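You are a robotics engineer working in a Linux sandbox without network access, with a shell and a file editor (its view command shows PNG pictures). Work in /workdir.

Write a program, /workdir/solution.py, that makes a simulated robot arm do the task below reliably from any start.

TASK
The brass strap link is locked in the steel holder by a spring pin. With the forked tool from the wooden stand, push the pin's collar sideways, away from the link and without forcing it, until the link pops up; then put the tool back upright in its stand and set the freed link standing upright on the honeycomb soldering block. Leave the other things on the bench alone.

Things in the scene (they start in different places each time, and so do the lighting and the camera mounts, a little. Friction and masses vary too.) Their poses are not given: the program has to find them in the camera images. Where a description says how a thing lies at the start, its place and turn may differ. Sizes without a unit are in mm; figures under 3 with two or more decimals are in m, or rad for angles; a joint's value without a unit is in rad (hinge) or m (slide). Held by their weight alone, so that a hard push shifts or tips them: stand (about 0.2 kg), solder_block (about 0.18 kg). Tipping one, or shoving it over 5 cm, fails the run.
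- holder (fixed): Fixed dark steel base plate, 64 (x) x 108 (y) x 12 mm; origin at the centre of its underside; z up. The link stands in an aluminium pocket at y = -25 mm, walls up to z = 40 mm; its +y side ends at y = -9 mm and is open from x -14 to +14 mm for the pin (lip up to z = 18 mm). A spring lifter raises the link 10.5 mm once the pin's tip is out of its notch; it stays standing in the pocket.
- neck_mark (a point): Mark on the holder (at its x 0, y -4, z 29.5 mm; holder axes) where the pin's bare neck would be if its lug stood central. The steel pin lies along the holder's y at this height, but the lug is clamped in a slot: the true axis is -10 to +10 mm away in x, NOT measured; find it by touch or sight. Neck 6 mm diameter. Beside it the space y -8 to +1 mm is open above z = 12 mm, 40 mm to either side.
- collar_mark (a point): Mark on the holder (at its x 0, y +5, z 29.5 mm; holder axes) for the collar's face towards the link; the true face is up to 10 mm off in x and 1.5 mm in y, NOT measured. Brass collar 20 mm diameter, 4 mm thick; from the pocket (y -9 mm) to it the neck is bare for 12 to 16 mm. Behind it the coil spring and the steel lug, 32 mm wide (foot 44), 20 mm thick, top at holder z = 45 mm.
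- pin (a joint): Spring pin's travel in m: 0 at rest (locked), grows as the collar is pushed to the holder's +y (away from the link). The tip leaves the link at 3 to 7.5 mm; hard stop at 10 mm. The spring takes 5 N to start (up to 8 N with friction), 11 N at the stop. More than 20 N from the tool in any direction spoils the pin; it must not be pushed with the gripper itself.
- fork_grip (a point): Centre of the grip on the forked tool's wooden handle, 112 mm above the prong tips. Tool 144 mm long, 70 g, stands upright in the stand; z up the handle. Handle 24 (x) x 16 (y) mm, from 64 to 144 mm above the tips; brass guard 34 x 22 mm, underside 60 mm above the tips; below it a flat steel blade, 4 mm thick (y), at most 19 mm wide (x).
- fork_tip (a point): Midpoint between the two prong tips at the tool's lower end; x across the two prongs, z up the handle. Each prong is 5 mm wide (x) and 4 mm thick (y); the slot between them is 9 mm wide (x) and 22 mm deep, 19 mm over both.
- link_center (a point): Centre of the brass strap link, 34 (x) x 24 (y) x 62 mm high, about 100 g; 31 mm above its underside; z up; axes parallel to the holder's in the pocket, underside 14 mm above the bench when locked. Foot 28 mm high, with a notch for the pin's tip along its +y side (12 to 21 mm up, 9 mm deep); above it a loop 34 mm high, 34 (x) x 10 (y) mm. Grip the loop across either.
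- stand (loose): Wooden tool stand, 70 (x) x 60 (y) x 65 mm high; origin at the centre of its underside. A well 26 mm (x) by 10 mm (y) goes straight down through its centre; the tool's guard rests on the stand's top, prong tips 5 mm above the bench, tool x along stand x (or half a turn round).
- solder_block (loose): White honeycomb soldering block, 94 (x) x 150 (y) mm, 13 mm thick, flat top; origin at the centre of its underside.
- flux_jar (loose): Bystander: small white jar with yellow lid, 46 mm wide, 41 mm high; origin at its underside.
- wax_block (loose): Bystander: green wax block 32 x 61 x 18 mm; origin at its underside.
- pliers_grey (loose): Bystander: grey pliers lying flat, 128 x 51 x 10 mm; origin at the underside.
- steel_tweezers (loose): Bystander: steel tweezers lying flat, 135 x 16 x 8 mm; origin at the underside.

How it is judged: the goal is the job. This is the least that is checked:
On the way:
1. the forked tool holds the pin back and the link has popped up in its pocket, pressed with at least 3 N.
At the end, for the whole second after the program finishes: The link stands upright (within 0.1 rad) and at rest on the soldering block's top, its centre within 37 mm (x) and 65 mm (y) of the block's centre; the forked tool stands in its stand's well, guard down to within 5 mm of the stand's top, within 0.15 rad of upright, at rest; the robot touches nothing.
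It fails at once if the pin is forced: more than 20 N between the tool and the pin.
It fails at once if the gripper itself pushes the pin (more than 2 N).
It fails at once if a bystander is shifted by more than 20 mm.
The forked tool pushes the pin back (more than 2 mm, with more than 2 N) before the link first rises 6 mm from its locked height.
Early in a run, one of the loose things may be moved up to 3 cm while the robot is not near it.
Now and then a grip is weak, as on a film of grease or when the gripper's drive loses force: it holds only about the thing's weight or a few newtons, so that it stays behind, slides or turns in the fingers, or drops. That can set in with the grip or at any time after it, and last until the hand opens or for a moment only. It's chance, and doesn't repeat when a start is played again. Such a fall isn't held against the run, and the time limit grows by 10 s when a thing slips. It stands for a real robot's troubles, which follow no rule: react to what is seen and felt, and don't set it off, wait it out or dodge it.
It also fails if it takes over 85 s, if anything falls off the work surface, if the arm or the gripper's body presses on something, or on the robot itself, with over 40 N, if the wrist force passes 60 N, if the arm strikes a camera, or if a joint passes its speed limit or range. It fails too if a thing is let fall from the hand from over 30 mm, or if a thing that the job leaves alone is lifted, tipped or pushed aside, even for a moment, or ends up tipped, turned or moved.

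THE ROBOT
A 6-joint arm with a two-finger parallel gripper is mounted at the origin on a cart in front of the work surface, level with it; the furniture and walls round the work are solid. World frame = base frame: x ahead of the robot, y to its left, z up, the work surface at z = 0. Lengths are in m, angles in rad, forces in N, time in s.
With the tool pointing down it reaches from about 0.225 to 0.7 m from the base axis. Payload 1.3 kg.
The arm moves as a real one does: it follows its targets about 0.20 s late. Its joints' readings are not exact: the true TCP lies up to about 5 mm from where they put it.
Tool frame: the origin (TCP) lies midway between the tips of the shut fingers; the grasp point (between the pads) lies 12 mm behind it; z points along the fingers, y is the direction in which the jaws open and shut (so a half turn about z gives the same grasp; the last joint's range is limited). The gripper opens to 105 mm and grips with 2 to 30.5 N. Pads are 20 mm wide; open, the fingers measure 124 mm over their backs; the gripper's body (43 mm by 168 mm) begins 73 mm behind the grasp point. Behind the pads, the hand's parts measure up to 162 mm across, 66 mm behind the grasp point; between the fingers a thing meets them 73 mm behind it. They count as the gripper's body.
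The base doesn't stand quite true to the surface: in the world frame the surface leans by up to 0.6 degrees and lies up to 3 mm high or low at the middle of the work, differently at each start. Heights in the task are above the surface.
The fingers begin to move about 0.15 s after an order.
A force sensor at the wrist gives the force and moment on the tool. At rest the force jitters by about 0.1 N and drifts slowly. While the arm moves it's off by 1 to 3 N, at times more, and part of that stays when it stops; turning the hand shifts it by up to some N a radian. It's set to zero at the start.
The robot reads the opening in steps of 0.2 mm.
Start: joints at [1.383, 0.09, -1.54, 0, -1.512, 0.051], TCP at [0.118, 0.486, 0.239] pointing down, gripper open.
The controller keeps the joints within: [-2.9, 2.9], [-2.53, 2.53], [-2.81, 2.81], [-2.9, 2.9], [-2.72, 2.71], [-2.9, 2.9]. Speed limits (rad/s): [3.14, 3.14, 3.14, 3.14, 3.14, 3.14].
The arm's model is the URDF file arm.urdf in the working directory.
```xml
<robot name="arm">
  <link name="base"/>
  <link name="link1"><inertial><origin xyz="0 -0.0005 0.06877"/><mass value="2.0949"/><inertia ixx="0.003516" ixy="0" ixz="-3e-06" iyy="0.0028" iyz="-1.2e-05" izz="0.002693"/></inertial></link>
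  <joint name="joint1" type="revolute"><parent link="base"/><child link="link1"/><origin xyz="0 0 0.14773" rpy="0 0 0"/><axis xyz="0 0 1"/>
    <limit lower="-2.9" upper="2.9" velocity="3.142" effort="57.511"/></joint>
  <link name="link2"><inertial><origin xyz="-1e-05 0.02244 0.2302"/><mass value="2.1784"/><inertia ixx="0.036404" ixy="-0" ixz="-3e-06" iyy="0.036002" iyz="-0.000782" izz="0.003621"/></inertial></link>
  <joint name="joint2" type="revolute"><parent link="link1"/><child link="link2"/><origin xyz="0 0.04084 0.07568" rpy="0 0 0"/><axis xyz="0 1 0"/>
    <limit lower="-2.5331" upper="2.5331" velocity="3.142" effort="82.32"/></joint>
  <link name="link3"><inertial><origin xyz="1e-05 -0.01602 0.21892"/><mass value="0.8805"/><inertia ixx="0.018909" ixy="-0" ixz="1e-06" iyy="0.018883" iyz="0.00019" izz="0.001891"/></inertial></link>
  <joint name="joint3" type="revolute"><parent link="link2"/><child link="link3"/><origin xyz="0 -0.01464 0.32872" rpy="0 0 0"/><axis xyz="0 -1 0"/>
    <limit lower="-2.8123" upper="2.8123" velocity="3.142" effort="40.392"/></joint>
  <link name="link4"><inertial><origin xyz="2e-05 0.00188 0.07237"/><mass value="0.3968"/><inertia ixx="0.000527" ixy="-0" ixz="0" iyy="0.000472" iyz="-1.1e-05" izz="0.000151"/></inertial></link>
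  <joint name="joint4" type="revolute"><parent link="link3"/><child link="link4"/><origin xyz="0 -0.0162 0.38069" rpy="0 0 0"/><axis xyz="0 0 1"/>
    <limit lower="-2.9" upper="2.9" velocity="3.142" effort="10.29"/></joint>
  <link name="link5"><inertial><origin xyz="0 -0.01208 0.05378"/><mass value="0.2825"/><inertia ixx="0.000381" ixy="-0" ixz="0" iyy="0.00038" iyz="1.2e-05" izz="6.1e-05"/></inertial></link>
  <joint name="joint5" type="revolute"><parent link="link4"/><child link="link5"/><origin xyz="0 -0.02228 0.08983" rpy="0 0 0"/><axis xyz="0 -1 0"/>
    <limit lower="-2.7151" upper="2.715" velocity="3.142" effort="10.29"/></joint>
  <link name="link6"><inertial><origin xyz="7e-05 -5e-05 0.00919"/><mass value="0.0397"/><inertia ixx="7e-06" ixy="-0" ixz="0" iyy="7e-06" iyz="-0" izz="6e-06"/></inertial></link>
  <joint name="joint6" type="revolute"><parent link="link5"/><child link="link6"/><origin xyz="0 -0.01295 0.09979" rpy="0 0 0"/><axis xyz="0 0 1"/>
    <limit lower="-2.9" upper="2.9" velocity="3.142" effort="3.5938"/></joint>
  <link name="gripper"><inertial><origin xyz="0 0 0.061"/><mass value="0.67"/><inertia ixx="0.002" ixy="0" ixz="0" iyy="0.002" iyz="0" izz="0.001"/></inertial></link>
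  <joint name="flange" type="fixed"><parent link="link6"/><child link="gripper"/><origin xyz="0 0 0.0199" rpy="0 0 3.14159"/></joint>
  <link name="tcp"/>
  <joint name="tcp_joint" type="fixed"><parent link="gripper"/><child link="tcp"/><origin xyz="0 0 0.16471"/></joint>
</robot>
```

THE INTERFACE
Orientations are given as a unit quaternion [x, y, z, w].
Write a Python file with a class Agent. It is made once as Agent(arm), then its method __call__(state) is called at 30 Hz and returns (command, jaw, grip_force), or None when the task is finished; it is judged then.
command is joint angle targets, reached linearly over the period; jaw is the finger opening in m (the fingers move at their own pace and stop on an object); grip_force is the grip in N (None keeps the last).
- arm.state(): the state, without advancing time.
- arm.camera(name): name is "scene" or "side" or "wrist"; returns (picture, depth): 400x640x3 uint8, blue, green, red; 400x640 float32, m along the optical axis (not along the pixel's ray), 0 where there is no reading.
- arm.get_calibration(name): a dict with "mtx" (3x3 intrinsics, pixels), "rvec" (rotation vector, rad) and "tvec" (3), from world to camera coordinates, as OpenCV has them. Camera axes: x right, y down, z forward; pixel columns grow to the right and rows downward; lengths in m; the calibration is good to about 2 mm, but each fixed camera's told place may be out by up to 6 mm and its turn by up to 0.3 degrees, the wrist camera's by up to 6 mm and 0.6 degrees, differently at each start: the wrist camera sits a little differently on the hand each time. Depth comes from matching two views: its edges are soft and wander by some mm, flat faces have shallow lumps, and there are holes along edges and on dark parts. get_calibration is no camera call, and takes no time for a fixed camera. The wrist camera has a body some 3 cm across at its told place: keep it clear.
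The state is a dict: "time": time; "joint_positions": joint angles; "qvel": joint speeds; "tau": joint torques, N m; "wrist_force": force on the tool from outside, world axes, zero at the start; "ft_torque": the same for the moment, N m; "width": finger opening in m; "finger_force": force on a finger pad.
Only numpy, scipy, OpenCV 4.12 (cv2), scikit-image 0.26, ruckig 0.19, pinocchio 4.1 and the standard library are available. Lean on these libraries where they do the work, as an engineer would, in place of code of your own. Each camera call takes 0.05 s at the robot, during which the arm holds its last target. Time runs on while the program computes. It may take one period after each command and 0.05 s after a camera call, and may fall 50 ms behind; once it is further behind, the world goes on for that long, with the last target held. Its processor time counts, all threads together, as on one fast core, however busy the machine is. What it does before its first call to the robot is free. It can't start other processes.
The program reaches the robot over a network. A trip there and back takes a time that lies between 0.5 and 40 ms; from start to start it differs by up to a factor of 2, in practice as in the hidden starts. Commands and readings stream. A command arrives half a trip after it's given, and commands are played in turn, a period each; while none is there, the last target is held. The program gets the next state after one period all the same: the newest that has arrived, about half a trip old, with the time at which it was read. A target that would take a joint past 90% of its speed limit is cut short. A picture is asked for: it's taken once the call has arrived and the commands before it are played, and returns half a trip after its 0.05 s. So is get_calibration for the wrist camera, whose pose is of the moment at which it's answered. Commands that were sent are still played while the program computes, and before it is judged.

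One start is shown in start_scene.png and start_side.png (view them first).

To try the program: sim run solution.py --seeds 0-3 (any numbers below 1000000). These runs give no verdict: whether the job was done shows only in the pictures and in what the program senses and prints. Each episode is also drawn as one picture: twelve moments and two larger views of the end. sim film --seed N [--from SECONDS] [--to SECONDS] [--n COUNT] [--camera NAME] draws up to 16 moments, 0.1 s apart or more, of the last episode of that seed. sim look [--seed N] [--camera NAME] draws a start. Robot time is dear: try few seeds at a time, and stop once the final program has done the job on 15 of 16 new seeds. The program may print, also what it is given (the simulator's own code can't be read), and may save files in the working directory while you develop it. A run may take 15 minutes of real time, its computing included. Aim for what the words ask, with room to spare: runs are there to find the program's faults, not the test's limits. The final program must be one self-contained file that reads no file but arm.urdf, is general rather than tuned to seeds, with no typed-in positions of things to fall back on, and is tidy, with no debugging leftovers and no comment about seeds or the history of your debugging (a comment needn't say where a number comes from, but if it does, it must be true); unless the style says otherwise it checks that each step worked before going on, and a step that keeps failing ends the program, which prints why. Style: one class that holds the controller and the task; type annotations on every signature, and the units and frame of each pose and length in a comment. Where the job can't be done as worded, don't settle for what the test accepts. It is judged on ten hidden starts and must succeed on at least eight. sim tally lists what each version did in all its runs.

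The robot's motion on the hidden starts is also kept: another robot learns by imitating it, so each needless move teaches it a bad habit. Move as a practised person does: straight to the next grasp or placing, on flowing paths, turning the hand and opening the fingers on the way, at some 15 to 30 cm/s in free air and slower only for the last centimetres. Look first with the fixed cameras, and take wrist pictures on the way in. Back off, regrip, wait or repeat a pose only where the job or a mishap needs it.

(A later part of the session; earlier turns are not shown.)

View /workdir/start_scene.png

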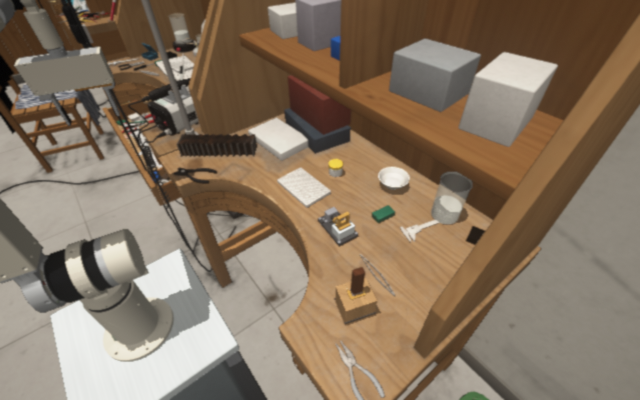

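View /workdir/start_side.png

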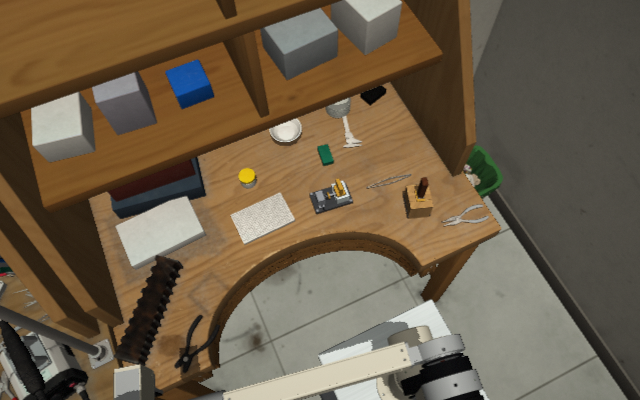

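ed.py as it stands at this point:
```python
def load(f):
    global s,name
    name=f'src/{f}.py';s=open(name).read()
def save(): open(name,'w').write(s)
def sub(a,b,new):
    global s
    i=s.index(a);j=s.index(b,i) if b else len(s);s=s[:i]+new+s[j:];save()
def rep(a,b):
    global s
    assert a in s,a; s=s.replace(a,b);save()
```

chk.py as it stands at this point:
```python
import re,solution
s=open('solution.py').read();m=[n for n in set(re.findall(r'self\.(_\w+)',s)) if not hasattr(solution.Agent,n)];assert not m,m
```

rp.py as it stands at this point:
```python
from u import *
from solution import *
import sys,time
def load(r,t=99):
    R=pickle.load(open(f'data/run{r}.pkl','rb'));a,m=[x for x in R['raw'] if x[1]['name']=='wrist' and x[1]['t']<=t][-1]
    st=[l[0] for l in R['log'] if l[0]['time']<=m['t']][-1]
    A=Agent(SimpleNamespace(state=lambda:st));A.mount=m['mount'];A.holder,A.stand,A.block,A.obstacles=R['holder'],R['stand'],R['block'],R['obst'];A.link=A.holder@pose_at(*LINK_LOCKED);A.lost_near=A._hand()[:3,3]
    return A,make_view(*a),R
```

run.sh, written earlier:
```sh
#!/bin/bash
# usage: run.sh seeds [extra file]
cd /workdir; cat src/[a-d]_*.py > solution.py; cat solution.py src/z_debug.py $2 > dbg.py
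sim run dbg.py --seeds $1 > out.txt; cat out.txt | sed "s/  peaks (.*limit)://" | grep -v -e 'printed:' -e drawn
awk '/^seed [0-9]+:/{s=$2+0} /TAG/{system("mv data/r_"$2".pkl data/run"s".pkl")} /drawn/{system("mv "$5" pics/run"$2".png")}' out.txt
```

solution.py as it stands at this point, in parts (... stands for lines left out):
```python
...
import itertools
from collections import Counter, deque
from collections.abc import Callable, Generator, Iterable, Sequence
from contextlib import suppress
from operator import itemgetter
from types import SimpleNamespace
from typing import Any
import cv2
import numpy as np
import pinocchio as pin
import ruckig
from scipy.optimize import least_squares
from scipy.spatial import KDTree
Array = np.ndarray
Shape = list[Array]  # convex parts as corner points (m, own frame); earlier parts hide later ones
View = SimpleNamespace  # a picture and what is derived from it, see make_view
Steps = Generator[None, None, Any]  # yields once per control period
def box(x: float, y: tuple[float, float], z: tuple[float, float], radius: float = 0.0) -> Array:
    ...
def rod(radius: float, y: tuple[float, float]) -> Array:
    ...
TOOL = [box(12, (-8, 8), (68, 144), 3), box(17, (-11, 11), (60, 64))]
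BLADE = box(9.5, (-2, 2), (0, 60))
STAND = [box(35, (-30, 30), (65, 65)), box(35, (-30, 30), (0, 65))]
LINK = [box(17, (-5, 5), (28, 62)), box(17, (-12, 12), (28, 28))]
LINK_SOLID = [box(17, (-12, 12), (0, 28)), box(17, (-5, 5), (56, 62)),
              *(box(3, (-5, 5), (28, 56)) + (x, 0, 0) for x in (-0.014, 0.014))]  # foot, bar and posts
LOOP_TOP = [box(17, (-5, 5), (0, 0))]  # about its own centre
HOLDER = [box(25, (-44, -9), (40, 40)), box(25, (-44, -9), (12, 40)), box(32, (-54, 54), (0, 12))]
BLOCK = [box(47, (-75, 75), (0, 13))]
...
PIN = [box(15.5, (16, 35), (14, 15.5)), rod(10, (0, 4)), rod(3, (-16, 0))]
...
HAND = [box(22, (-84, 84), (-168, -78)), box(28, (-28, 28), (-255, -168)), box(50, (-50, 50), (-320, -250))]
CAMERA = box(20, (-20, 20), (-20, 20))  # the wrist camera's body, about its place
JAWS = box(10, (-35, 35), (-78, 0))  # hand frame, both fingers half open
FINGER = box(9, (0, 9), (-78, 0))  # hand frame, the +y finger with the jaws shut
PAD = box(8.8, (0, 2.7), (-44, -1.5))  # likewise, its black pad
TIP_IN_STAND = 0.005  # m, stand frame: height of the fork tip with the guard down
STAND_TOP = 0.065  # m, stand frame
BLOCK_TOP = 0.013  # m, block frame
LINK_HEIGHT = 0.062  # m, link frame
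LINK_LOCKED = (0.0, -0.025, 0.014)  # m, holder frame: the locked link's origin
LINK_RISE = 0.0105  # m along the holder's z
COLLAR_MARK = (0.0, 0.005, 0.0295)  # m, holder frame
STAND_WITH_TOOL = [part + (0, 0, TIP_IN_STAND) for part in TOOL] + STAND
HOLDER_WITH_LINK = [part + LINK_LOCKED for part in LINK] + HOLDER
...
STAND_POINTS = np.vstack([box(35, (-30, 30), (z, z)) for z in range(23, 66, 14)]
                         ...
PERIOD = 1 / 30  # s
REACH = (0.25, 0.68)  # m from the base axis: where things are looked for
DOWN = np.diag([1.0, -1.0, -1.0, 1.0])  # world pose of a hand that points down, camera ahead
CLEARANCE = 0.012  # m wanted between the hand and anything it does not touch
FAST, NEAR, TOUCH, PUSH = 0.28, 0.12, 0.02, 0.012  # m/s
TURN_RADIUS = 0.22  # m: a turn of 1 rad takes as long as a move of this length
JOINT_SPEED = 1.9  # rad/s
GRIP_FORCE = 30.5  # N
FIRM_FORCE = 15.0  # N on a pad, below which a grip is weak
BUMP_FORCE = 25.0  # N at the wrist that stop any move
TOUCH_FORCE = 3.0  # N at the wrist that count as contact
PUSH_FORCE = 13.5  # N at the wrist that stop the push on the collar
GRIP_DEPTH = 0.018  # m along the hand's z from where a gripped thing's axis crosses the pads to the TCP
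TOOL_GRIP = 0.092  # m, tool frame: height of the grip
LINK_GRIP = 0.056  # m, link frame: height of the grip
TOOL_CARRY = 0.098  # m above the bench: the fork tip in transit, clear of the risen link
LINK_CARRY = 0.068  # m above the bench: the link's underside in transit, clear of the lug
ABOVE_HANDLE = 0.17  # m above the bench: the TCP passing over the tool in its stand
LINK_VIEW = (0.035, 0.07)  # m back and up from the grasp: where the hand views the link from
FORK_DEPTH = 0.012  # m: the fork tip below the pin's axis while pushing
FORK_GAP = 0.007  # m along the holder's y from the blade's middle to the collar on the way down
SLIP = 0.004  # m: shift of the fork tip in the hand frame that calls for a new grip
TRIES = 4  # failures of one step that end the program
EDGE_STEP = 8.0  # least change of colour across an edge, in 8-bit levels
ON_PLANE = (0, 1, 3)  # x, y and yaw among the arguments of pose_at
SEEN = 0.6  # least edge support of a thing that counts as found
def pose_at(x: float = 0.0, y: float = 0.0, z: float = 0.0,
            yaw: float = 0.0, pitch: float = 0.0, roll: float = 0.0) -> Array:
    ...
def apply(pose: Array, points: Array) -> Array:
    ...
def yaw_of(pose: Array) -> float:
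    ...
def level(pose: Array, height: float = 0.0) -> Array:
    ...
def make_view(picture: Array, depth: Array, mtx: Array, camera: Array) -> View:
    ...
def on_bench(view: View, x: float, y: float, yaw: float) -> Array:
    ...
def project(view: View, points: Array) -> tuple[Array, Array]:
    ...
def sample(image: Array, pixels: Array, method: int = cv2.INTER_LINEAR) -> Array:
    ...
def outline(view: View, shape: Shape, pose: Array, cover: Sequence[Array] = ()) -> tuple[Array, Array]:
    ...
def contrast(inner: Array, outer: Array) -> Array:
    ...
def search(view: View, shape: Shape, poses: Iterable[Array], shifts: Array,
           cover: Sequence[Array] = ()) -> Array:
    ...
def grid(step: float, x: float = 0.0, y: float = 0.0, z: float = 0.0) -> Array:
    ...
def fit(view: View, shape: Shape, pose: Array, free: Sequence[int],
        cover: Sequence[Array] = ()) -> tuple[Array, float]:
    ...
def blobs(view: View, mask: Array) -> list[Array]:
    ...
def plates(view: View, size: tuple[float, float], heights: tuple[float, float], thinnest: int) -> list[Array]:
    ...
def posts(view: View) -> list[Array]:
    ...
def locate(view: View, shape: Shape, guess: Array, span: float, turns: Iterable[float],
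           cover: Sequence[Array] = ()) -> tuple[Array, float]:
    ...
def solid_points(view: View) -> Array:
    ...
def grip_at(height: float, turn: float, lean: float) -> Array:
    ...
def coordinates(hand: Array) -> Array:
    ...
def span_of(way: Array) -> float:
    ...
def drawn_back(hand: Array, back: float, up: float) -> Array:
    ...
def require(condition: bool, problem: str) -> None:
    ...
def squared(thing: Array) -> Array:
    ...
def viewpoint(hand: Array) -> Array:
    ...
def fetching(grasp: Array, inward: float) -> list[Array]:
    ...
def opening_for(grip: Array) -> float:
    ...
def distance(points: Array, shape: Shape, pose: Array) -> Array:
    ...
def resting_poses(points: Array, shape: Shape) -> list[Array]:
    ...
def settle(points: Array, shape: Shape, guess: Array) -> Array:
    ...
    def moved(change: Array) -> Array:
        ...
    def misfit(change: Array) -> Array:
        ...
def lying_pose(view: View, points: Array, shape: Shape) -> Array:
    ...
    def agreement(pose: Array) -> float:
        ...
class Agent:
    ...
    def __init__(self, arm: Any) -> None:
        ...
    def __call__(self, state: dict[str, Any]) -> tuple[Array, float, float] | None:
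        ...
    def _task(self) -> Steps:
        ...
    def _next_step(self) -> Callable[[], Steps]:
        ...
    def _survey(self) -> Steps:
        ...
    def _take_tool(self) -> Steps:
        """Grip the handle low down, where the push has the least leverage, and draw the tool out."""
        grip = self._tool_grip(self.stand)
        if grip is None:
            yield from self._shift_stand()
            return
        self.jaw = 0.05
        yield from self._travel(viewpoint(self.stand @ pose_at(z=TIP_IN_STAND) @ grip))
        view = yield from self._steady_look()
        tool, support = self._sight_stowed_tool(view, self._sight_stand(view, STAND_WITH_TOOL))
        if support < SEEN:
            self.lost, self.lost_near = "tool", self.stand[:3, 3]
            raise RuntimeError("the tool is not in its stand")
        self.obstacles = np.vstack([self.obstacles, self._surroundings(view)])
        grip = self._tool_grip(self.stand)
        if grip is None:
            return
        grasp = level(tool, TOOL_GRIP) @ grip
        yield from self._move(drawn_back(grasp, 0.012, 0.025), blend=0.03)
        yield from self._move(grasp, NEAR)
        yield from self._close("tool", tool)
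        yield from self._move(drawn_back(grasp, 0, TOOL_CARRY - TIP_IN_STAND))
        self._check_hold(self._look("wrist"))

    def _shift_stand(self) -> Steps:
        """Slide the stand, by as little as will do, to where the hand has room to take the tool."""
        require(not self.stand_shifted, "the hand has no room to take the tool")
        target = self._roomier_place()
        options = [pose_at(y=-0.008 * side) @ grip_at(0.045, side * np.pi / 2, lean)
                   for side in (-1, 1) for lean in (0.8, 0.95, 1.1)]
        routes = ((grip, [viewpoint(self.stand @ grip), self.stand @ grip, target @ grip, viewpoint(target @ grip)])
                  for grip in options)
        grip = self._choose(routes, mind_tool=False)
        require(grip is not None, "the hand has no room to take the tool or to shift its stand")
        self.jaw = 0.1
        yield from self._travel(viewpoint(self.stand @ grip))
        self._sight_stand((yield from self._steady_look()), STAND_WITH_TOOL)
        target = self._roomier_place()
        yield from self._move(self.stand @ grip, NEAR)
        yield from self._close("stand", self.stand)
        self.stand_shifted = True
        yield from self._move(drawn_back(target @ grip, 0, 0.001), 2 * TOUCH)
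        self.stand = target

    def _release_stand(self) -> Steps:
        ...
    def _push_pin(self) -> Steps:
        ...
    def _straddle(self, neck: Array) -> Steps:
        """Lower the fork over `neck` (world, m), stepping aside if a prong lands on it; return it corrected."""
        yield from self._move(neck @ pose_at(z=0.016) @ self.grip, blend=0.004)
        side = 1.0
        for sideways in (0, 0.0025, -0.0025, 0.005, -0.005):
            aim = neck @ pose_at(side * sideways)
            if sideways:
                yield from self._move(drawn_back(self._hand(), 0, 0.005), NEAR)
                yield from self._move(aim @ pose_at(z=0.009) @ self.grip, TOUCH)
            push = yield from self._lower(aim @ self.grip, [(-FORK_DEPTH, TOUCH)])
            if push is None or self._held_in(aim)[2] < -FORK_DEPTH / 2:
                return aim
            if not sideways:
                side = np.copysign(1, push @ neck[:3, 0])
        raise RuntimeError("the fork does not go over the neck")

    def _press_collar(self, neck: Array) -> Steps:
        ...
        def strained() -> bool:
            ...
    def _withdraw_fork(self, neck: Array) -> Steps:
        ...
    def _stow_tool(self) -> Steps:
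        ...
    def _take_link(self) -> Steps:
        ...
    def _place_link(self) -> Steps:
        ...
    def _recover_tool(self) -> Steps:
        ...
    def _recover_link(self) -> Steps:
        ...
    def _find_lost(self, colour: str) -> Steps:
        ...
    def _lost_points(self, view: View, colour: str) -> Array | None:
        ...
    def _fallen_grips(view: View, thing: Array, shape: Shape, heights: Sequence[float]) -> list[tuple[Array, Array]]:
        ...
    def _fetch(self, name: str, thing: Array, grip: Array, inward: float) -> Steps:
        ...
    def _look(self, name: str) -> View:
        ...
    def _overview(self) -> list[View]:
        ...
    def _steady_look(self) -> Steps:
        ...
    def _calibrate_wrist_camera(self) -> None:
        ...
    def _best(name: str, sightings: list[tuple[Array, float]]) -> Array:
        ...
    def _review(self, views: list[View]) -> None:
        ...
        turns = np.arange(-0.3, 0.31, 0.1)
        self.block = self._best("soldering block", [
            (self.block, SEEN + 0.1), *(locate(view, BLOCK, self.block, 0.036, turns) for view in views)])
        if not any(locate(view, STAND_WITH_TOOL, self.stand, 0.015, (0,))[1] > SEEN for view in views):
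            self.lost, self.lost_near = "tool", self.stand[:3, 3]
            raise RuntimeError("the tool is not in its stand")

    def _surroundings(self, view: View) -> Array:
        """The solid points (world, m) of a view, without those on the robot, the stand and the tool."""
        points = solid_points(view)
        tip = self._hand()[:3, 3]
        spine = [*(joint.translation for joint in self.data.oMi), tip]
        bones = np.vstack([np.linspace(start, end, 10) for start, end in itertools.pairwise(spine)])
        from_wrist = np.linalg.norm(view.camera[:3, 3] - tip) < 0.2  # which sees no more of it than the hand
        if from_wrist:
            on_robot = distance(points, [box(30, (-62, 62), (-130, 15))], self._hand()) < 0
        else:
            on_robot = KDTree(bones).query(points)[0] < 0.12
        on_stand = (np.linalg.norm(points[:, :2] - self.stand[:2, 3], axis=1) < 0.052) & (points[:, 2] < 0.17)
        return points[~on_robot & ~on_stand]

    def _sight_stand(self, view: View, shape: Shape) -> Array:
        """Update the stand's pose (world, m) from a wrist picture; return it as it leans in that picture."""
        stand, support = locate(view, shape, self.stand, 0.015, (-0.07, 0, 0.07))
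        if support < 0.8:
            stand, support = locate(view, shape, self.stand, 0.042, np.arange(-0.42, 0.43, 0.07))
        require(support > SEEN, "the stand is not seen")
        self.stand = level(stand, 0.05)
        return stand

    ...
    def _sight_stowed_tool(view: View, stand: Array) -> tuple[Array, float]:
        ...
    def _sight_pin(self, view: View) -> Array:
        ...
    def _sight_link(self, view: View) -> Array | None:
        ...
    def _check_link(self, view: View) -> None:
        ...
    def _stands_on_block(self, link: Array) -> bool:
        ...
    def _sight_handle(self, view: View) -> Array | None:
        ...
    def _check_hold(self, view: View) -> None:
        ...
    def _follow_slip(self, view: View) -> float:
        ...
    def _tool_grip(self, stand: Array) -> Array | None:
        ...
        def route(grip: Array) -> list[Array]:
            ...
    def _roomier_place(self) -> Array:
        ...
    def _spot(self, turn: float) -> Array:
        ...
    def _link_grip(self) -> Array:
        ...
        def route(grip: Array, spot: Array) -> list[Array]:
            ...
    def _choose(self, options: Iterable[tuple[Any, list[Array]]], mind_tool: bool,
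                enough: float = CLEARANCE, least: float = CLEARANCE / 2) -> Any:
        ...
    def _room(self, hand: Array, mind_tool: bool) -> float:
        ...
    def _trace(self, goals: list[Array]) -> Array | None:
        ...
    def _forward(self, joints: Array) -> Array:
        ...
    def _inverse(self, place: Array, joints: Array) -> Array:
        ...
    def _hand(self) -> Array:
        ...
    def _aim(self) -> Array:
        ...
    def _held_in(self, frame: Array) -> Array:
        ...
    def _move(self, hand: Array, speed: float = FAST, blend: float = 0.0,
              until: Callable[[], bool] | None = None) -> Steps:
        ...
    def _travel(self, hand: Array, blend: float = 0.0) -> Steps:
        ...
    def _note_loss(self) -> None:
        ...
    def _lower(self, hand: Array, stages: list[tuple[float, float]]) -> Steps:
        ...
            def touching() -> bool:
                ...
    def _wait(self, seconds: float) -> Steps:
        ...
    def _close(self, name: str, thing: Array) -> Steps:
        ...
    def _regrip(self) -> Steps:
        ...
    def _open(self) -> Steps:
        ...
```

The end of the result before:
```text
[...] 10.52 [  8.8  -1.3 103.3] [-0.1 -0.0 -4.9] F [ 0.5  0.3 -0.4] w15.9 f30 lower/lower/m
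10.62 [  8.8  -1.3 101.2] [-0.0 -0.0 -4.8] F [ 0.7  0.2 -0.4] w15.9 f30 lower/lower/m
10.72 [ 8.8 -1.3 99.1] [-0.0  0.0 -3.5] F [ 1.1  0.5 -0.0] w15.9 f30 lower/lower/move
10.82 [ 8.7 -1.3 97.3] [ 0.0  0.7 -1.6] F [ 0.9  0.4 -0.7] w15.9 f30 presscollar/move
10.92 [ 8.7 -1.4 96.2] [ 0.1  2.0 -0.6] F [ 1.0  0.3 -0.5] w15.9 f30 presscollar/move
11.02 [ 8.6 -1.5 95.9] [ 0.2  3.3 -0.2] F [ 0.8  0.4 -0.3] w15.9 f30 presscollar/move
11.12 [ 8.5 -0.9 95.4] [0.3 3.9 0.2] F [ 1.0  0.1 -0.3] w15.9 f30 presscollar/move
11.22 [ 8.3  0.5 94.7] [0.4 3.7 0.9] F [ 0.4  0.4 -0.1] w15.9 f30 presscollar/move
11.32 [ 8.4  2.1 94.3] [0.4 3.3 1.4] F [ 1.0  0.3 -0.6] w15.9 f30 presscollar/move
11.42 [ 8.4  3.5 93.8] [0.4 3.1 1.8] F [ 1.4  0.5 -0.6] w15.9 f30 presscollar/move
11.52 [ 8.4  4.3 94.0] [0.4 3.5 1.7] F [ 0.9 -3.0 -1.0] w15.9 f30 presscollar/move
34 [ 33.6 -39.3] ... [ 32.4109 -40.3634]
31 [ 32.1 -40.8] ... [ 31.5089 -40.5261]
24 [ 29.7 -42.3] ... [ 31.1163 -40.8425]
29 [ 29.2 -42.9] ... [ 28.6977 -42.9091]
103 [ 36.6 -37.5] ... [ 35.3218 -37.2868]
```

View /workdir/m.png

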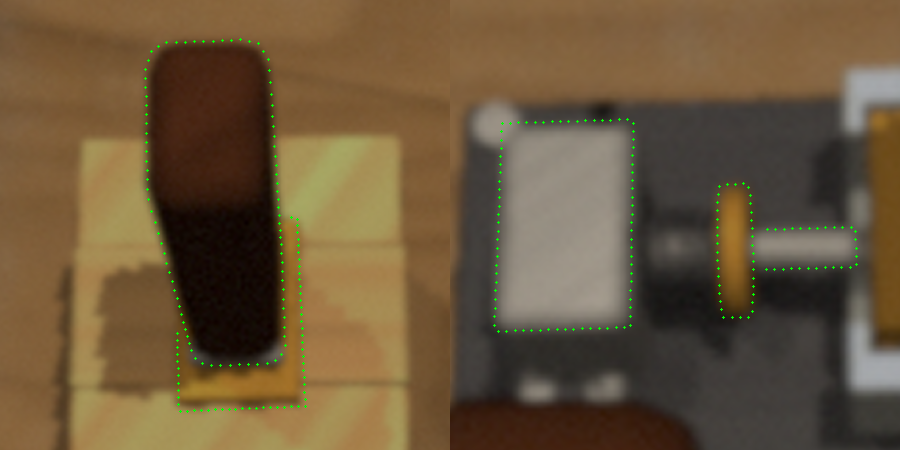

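```bash
cd /workdir; python - <<'E'
from ed import *
load('d_agent')
rep('''        yield from self._move(neck @ pose_at(z=0.016) @ self.grip, blend=0.004)
''','''        # Joint friction pulls the hand off line where the path turns downwards, so it turns well above the neck.
        yield from self._move(neck @ pose_at(z=0.03) @ self.grip, blend=0.004)
        yield from self._move(neck @ pose_at(z=0.009) @ self.grip, 3 * TOUCH, blend=0.003)
''')
E
cat src/[a-d]_*.py > solution.py; python chk.py && sim run solution.py --seeds 1000-1015 > final.txt; grep -v -e printed: -e drawn final.txt | sed "s/  peaks (.*limit)://"
python - <<'E'
import cv2,numpy as np,re
o=[]
for s,f in re.findall(r'seed (\d+) drawn, picture: (\S+)',open('final.txt').read()):
    im=cv2.imread(f)[675:];c=np.hstack([cv2.resize(im[60:400,100:500],(235,200)),cv2.resize(im[110:310,740:1100],(360,200))]);cv2.putText(c,s,(4,16),0,.55,(255,255,255),2);o.append(c)
o+=[o[0]*0]*(-len(o)%3);cv2.imwrite('m.png',np.vstack([np.hstack(o[i:i+3]) for i in range(0,len(o),3)]))
E
```

View /workdir/m.png

```text
seed 1000: ran (25.76 s, 0.19 s of it while the program computed)
 {'wrist_N': 10.0, 'joint_speed': 0.36}
    Done: the tool is in its stand and the link stands on the block.
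seed 1001: ran (27.49 s, 0.11 s of it while the program computed)
 {'wrist_N': 10.06, 'joint_speed': 0.59}
    5.1 s: 'take tool' failed: the tool has slipped out of the fingers
    Done: the tool is in its stand and the link stands on the block.
seed 1002: ran (24.24 s, 0.1 s of it while the program computed)
 {'wrist_N': 10.13, 'joint_speed': 0.55}
    Done: the tool is in its stand and the link stands on the block.
seed 1003: ran (24.71 s, 0.17 s of it while the program computed)
 {'wrist_N': 10.23, 'joint_speed': 0.37}
    Done: the tool is in its stand and the link stands on the block.
seed 1004: ran (24.22 s, 0.12 s of it while the program computed)
 {'wrist_N': 9.84, 'joint_speed': 0.23}
    Done: the tool is in its stand and the link stands on the block.
seed 1005: ran (25.66 s, 0.09 s of it while the program computed)
 {'wrist_N': 10.71, 'joint_speed': 0.46}
    Done: the tool is in its stand and the link stands on the block.
seed 1006: ran (25.36 s, 0.08 s of it while the program computed)
 {'wrist_N': 9.73, 'joint_speed': 0.36}
    Done: the tool is in its stand and the link stands on the block.
seed 1007: ran (24.62 s, 0.2 s of it while the program computed)
 {'wrist_N': 10.02, 'joint_speed': 0.24}
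    Done: the tool is in its stand and the link stands on the block.
seed 1008: ran (24.3 s, 0.1 s of it while the program computed)
 {'wrist_N': 11.08, 'joint_speed': 0.32}
    Done: the tool is in its stand and the link stands on the block.
seed 1009: ran (13.59 s, 0.29 s of it while the program computed)
 {'wrist_N': 2.02, 'joint_speed': 0.56}
    12.1 s: 'take tool' failed: the hand has no room to take the tool
    12.2 s: 'take tool' failed: the hand has no room to take the tool
    12.2 s: 'take tool' failed: the hand has no room to take the tool
    12.3 s: 'take tool' failed: the hand has no room to take the tool
    Giving up: 'take tool' failed 4 times.
seed 1010: ran (25.35 s, 0.16 s of it while the program computed)
 {'wrist_N': 10.76, 'joint_speed': 0.35}
    Done: the tool is in its stand and the link stands on the block.
seed 1011: ran (25.17 s, 0.07 s of it while the program computed)
 {'wrist_N': 9.75, 'joint_speed': 0.22}
    Done: the tool is in its stand and the link stands on the block.
seed 1012: ran (24.92 s, 0.17 s of it while the program computed)
 {'wrist_N': 11.18, 'joint_speed': 0.31}
    Done: the tool is in its stand and the link stands on the block.
seed 1013: ran (23.79 s, 0.07 s of it while the program computed)
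 {'wrist_N': 9.72, 'joint_speed': 0.34}
    Done: the tool is in its stand and the link stands on the block.
seed 1014: ran (26.71 s, 0.23 s of it while the program computed)
 {'wrist_N': 10.79, 'joint_speed': 0.42}
    Done: the tool is in its stand and the link stands on the block.
seed 1015: ran (24.97 s, 0.09 s of it while the program computed)
 {'wrist_N': 9.78, 'joint_speed': 0.29}
    Done: the tool is in its stand and the link stands on the block.
16 run
```

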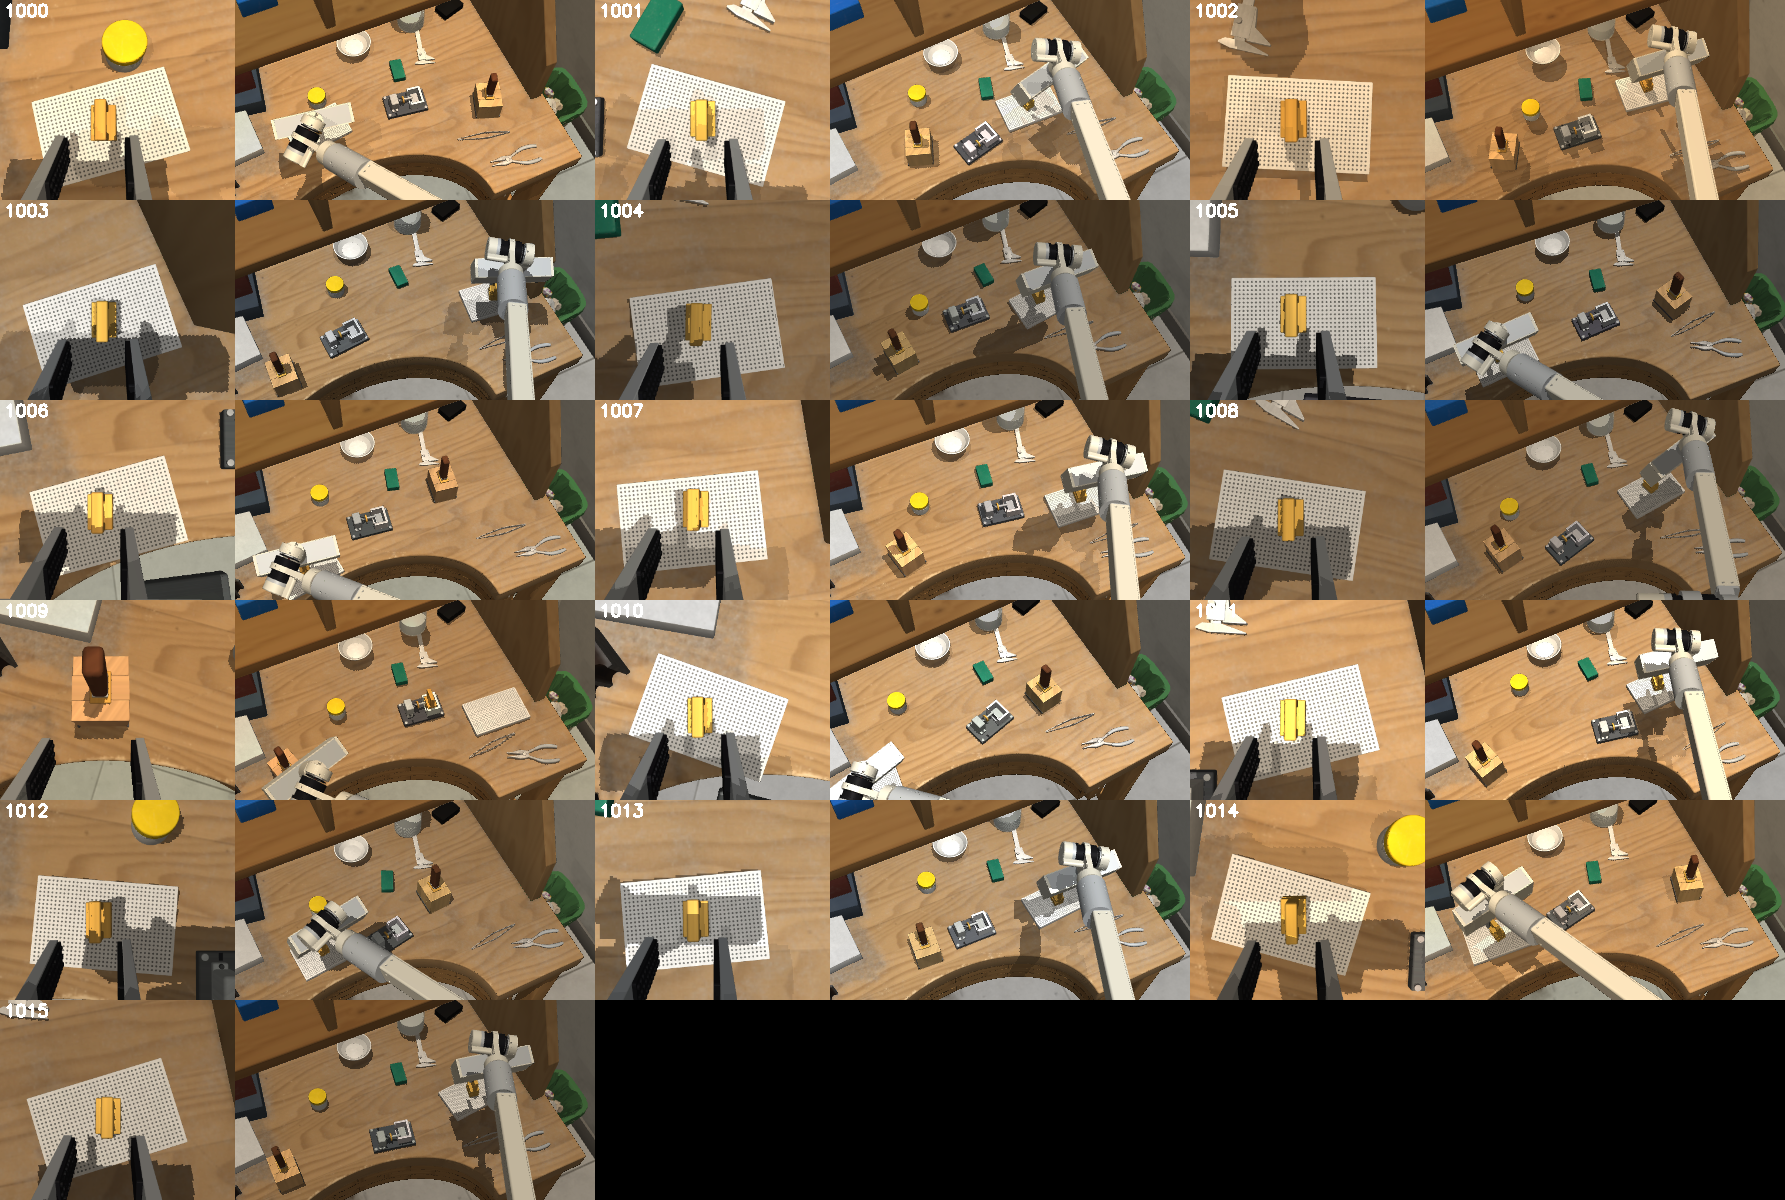

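```bash
cd /workdir; cat > t9.py <<'E'
from rp import *
import glob,re
for r in sorted(int(re.findall(r'\d+',f)[0]) for f in glob.glob('data/run*.pkl')):
    R=pickle.load(open(f'data/run{r}.pkl','rb'));F=[f for f in R['fits'] if f[3].startswith('_sight_stowed')]
    if not F: continue
    A,v,_=load(r,R['raw'][F[0][0]][1]['t']);A.stand=level(F[0][2][0]@pose_at(z=-.005));p=A._surroundings(v);l=apply(np.linalg.inv(A.stand),p)
    k=(np.hypot(l[:,0],l[:,1])<.13)&(p[:,2]>.1)&(p[:,1]>-.37)
    if k.any():
        h=apply(np.linalg.inv(A._hand()),p[k]);print(r,k.sum(),'stand frame',l[k].mean(0).round(3),'hand frame',h.min(0).round(3),h.max(0).round(3))
E
python t9.py; sim tally | tail -6
```

```text
11 1 stand frame [-0.07  -0.027  0.129] hand frame [-0.017  0.029  0.025] [-0.017  0.029  0.025]
22 1 stand frame [-0.064 -0.018  0.128] hand frame [-0.01   0.028  0.03 ] [-0.01   0.028  0.03 ]
53 1 stand frame [-0.061  0.04   0.121] hand frame [-0.008 -0.04   0.038] [-0.008 -0.04   0.038]
version 19, dbg.py: 12 runs, on seeds 20-31; peak wrist force 11 N, highest fall 0 mm, largest shift of a thing to be left alone 0 mm
version 20, dbg.py: 1 runs, on seeds 32; peak wrist force 9 N, highest fall 0 mm, largest shift of a thing to be left alone 0 mm
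version 21, dbg.py: 1 runs, on seeds 33; peak wrist force 10 N, highest fall 0 mm, largest shift of a thing to be left alone 0 mm
version 22, dbg.py: 1 runs, on seeds 34; peak wrist force 10 N, highest fall 0 mm, largest shift of a thing to be left alone 0 mm
version 23, dbg.py: 3 runs, on seeds 53,57,103; peak wrist force 11 N, highest fall 0 mm, largest shift of a thing to be left alone 0 mm
version 24, solution.py as it stands: 16 runs, on seeds 1000-1015; peak wrist force 11 N, highest fall 0 mm, largest shift of a thing to be left alone 0 mm
```

```bash
cd /workdir; cp solution.py /tmp/old_solution.py; python - <<'E'
from ed import *
load('d_agent')
sub("        from_wrist = ","        else:\n            on_robot = KD",'''        if np.linalg.norm(view.camera[:3, 3] - tip) < 0.2:
            # The wrist camera sees only the hand, whose depth smears out beyond the fingertips (hand frame, mm).
            on_robot = distance(points, [box(50, (-62, 62), (-130, 70))], self._hand()) < 0
''')
E
./run.sh 1009; echo "phantoms with the fix:"; python t9.py; echo "with the old mask:"; mkdir -p /tmp/o; cp /tmp/old_solution.py /tmp/o/solution.py; cp t9.py rp.py u.py /tmp/o; python /tmp/o/t9.py | grep ^1009
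```

```text
seed 1009: ran (9.86 s, 0.33 s of it while the program computed)
 {'wrist_N': 2.01, 'joint_speed': 0.5}
    8.4 s: 'take tool' failed: there is no clear way for the hand
    8.5 s: 'take tool' failed: there is no clear way for the hand
    8.5 s: 'take tool' failed: there is no clear way for the hand
    8.6 s: 'take tool' failed: there is no clear way for the hand
    Giving up: 'take tool' failed 4 times.
    TAG 876536 _survey@0.0 _take_tool@0.3 _take_tool@2.5 DETOUR1 (turn -1.6 lean 0.80) _release_stand@7.6 _take_tool@8.4 _take_tool@8.5 _take_tool@8.5 _take_tool@8.6
1 run
phantoms with the fix:
1009 2 stand frame [-0.086  0.088  0.187] hand frame [-0.015 -0.087 -0.043] [-0.015 -0.073 -0.043]
with the old mask:
1009 3 stand frame [-0.075  0.052  0.166] hand frame [-0.015 -0.087 -0.043] [-0.013  0.028  0.03 ]
```

```bash
cd /workdir; python - <<'E'
from ed import *
load('d_agent')
sub("    def _surroundings","    def _sight_stand",'''    def _surroundings(self, view: View) -> Array:
        """The solid points (world, m) of a fixed view, without those on the robot, the stand and the tool."""
        points = solid_points(view)
        tip = self._hand()[:3, 3]
        spine = [*(joint.translation for joint in self.data.oMi), tip]
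        bones = np.vstack([np.linspace(start, end, 10) for start, end in itertools.pairwise(spine)])
        on_robot = KDTree(bones).query(points)[0] < 0.12
        on_stand = (np.linalg.norm(points[:, :2] - self.stand[:2, 3], axis=1) < 0.052) & (points[:, 2] < 0.17)
        return points[~on_robot & ~on_stand]

    def _refine_obstacles(self, view: View) -> None:
        """Add the wrist camera's points on known obstacles; its others may be smear round the fingers."""
        points = solid_points(view)
        gaps = KDTree(self.obstacles).query(points, distance_upper_bound=CLEARANCE)[0]
        self.obstacles = np.vstack([self.obstacles, points[np.isfinite(gaps)]])

''')
rep("self.obstacles = np.vstack([self.obstacles, self._surroundings(view)])","self._refine_obstacles(view)")
E
cat src/[a-d]_*.py > solution.py; python chk.py; cat > t10.py <<'E'
from rp import *
import glob,re
out=[]
for r in sorted(int(re.findall(r'\d+',f)[0]) for f in glob.glob('data/run*.pkl')):
    R=pickle.load(open(f'data/run{r}.pkl','rb'));F=[f for f in R['fits'] if '_sight_stand' in f[3]]
    A,_,_=load(r,0.2);A._calibrate_wrist_camera=lambda:None;A._overview=lambda:[make_view(*R['raw'][i][0]) for i in (1,2)];list(A._survey())
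    f=lambda g:'shift' if g is None else '%.2f'%-coordinates(g)[4];a=f(A._tool_grip(A.stand))
    v=make_view(*R['raw'][F[0][0]][0]);A._sight_stand(v,STAND_WITH_TOOL);A._refine_obstacles(v);out.append('%d(y%.2f):%s>%s'%(r,A.stand[1,3],a,f(A._tool_grip(A.stand))))
print('  '.join(out))
E
python t10.py
```

```text
0(y-0.32):shift>shift  1(y0.19):0.50>0.50  2(y-0.28):0.58>0.58  3(y0.26):0.58>0.58  4(y0.17):0.58>0.58  5(y-0.31):shift>shift  6(y-0.26):0.50>0.50  7(y0.17):0.50>0.50  8(y0.24):0.50>0.50  9(y-0.19):0.58>0.58  10(y0.21):0.50>0.50  11(y0.18):0.50>0.50  12(y-0.13):0.58>0.58  13(y-0.20):0.50>0.50  14(y0.13):0.50>0.50  15(y0.20):0.50>0.50  16(y-0.21):0.50>0.50  18(y0.19):0.50>0.50  20(y-0.22):0.50>0.50  21(y-0.25):0.50>0.50  22(y0.11):0.50>0.50  23(y-0.24):0.50>0.50  24(y-0.28):0.66>0.66  25(y0.14):0.50>0.50  26(y0.20):0.50>0.50  27(y0.15):0.50>0.50  28(y-0.31):0.50>0.58  29(y0.27):0.50>0.50  30(y-0.19):0.50>0.50  31(y0.13):0.66>0.66  32(y0.22):0.58>0.58  33(y0.27):0.50>0.50  34(y0.19):0.58>0.58  53(y-0.32):shift>shift  57(y-0.32):shift>shift  59(y-0.32):shift>shift  103(y-0.30):0.50>0.75  1009(y0.27):0.50>0.50
```

```bash
cd /workdir; sim run solution.py --seeds 1009 | tee o9.txt | grep -e '^seed 1009:' -e Done -e failed; grep -q Done o9.txt && { sim run solution.py --seeds 2000-2015 > final.txt; grep -v -e printed: -e drawn final.txt | sed "s/  peaks (.*limit)://"
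python - <<'E'
import cv2,numpy as np,re
o=[]
for s,f in re.findall(r'seed (\d+) drawn, picture: (\S+)',open('final.txt').read()):
    im=cv2.imread(f)[675:];c=np.hstack([cv2.resize(im[60:400,100:500],(235,200)),cv2.resize(im[110:310,740:1100],(360,200))]);cv2.putText(c,s,(4,16),0,.55,(255,255,255),2);o.append(c)
o+=[o[0]*0]*(-len(o)%3);cv2.imwrite('m.png',np.vstack([np.hstack(o[i:i+3]) for i in range(0,len(o),3)]))
E
}; sim tally | tail -1
```

View /workdir/m.png

```text
seed 1009: ran (29.25 s, 0.25 s of it while the program computed)
    4.8 s: 'take tool' failed: the tool has slipped out of the fingers
    Done: the tool is in its stand and the link stands on the block.
seed 2000: ran (25.89 s, 0.17 s of it while the program computed)
 {'wrist_N': 10.1, 'joint_speed': 0.38}
    Done: the tool is in its stand and the link stands on the block.
seed 2001: ran (24.21 s, 0.17 s of it while the program computed)
 {'wrist_N': 10.38, 'joint_speed': 0.56}
    Done: the tool is in its stand and the link stands on the block.
seed 2002: ran (25.09 s, 0.17 s of it while the program computed)
 {'wrist_N': 9.92, 'joint_speed': 0.36}
    Done: the tool is in its stand and the link stands on the block.
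seed 2003: ran (27.31 s, 0.13 s of it while the program computed)
 {'wrist_N': 11.03, 'joint_speed': 0.52}
    Done: the tool is in its stand and the link stands on the block.
seed 2004: ran (27.88 s, 0.07 s of it while the program computed)
 {'wrist_N': 10.46, 'joint_speed': 0.24}
    4.9 s: 'take tool' failed: the tool has slipped out of the fingers
    Done: the tool is in its stand and the link stands on the block.
seed 2005: ran (25.9 s, 0.06 s of it while the program computed)
 {'wrist_N': 9.67, 'joint_speed': 0.59}
    Done: the tool is in its stand and the link stands on the block.
seed 2006: ran (26.02 s, 0.14 s of it while the program computed)
 {'wrist_N': 11.19, 'joint_speed': 0.33}
    Done: the tool is in its stand and the link stands on the block.
seed 2007: ran (24.86 s, 0.1 s of it while the program computed)
 {'wrist_N': 10.18, 'joint_speed': 0.53}
    Done: the tool is in its stand and the link stands on the block.
seed 2008: ran (24.31 s, 0.12 s of it while the program computed)
 {'wrist_N': 8.98, 'joint_speed': 0.24}
    Done: the tool is in its stand and the link stands on the block.
seed 2009: ran (24.71 s, 0.07 s of it while the program computed)
 {'wrist_N': 9.83, 'joint_speed': 0.56}
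    Done: the tool is in its stand and the link stands on the block.
seed 2010: ran (25.72 s, 0.13 s of it while the program computed)
 {'wrist_N': 10.02, 'joint_speed': 0.29}
    Done: the tool is in its stand and the link stands on the block.
seed 2011: ran (25.22 s, 0.19 s of it while the program computed)
 {'wrist_N': 9.66, 'joint_speed': 0.4}
    Done: the tool is in its stand and the link stands on the block.
seed 2012: ran (24.15 s, 0.14 s of it while the program computed)
 {'wrist_N': 10.29, 'joint_speed': 0.33}
    Done: the tool is in its stand and the link stands on the block.
seed 2013: ran (26.38 s, 0.16 s of it while the program computed)
 {'wrist_N': 10.23, 'joint_speed': 0.36}
    Done: the tool is in its stand and the link stands on the block.
seed 2014: ran (24.87 s, 0.1 s of it while the program computed)
 {'wrist_N': 10.58, 'joint_speed': 0.47}
    Done: the tool is in its stand and the link stands on the block.
seed 2015: ran (25.89 s, 0.09 s of it while the program computed)
 {'wrist_N': 10.18, 'joint_speed': 0.41}
    Done: the tool is in its stand and the link stands on the block.
16 run
version 26, solution.py as it stands: 17 runs, on seeds 1009,2000-2015; peak wrist force 11 N, highest fall 0 mm, largest shift of a thing to be left alone 0 mm
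```

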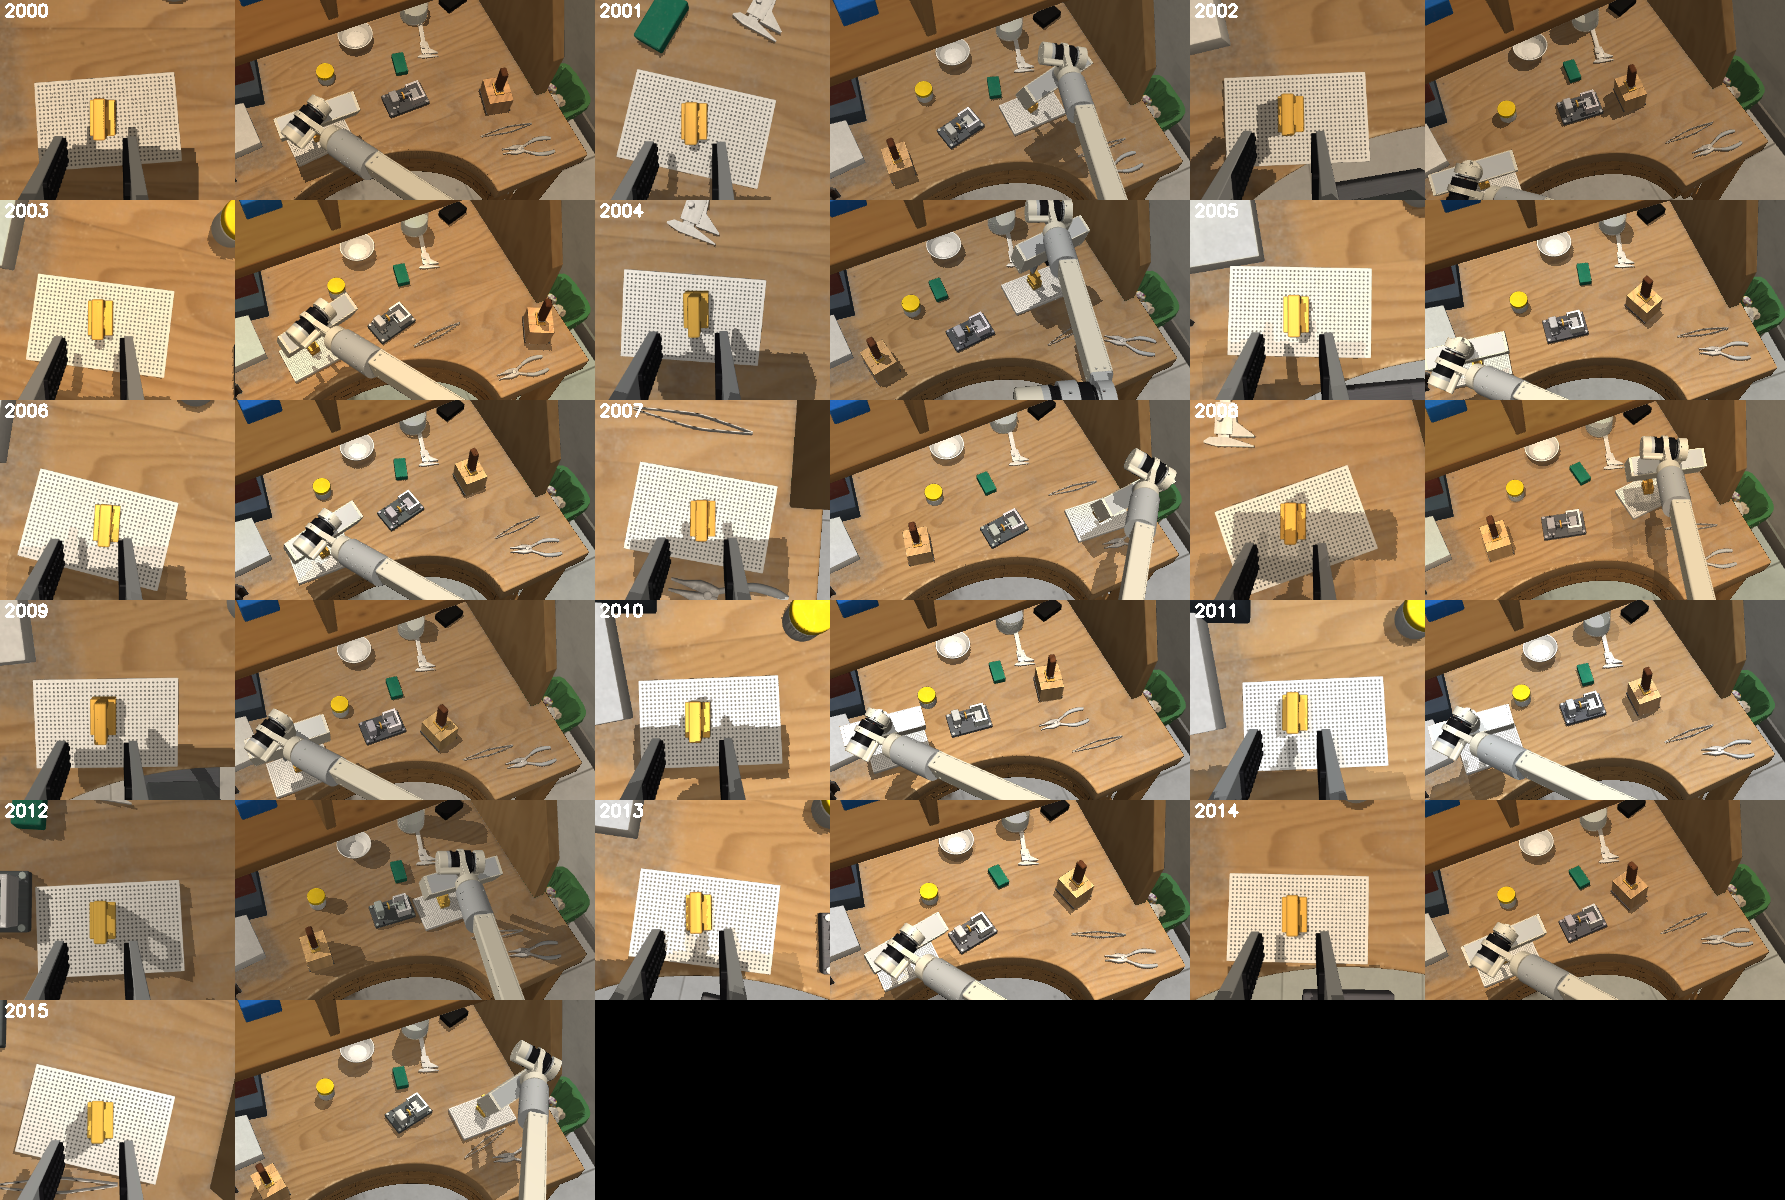

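```bash
cd /workdir; python - <<'E'
import ast,re
s=open('solution.py').read();t=ast.parse(s)
print('classes',[n.name for n in ast.walk(t) if isinstance(n,ast.ClassDef)])
F=[n for n in ast.walk(t) if isinstance(n,ast.FunctionDef)]
print('unannotated',[n.name for n in F if n.returns is None or any(a.annotation is None and a.arg!='self' for a in n.args.args)])
print('unused',[n.name for n in F if len(re.findall(r'\b'+n.name+r'\b',s))<2])
E
grep -niE 'seed|debug|todo|pickle|print\(|[^_]open\(' solution.py; sim tally | cut -c1-190 | awk '!/fall 0 mm.*alone 0 mm/'; mkdir -p dev; mv probe*.py t*.py u.py an.py rp.py ed.py chk.py marg.py dist.py draw.py dbg.py *.sh *.txt a.png b.png m*.png src data looks dev/; ls
```

```text
classes ['Agent']
unannotated []
unused ['__init__', '__call__']
510:                print(f"{self.state['time']:.1f} s: '{name}' failed: {problem}")
512:                    print(f"Giving up: '{name}' failed {TRIES} times.")
515:        print("Done: the tool is in its stand and the link stands on the block.")
versions 1-14: 34 runs
version 16, dbg.py: 1 runs, on seeds 15; peak wrist force 10 N, highest fall 41 mm, largest shift of a thing to be left alone 0 mm
version 17, dbg.py: 1 runs, on seeds 10; peak wrist force 14 N, highest fall 84 mm, largest shift of a thing to be left alone 0 mm
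version 18, dbg.py: 1 runs, on seeds 18; peak wrist force 12 N, highest fall 49 mm, largest shift of a thing to be left alone 0 mm
arm.urdf
dev
pics
solution.py
start_scene.png
start_side.png
```

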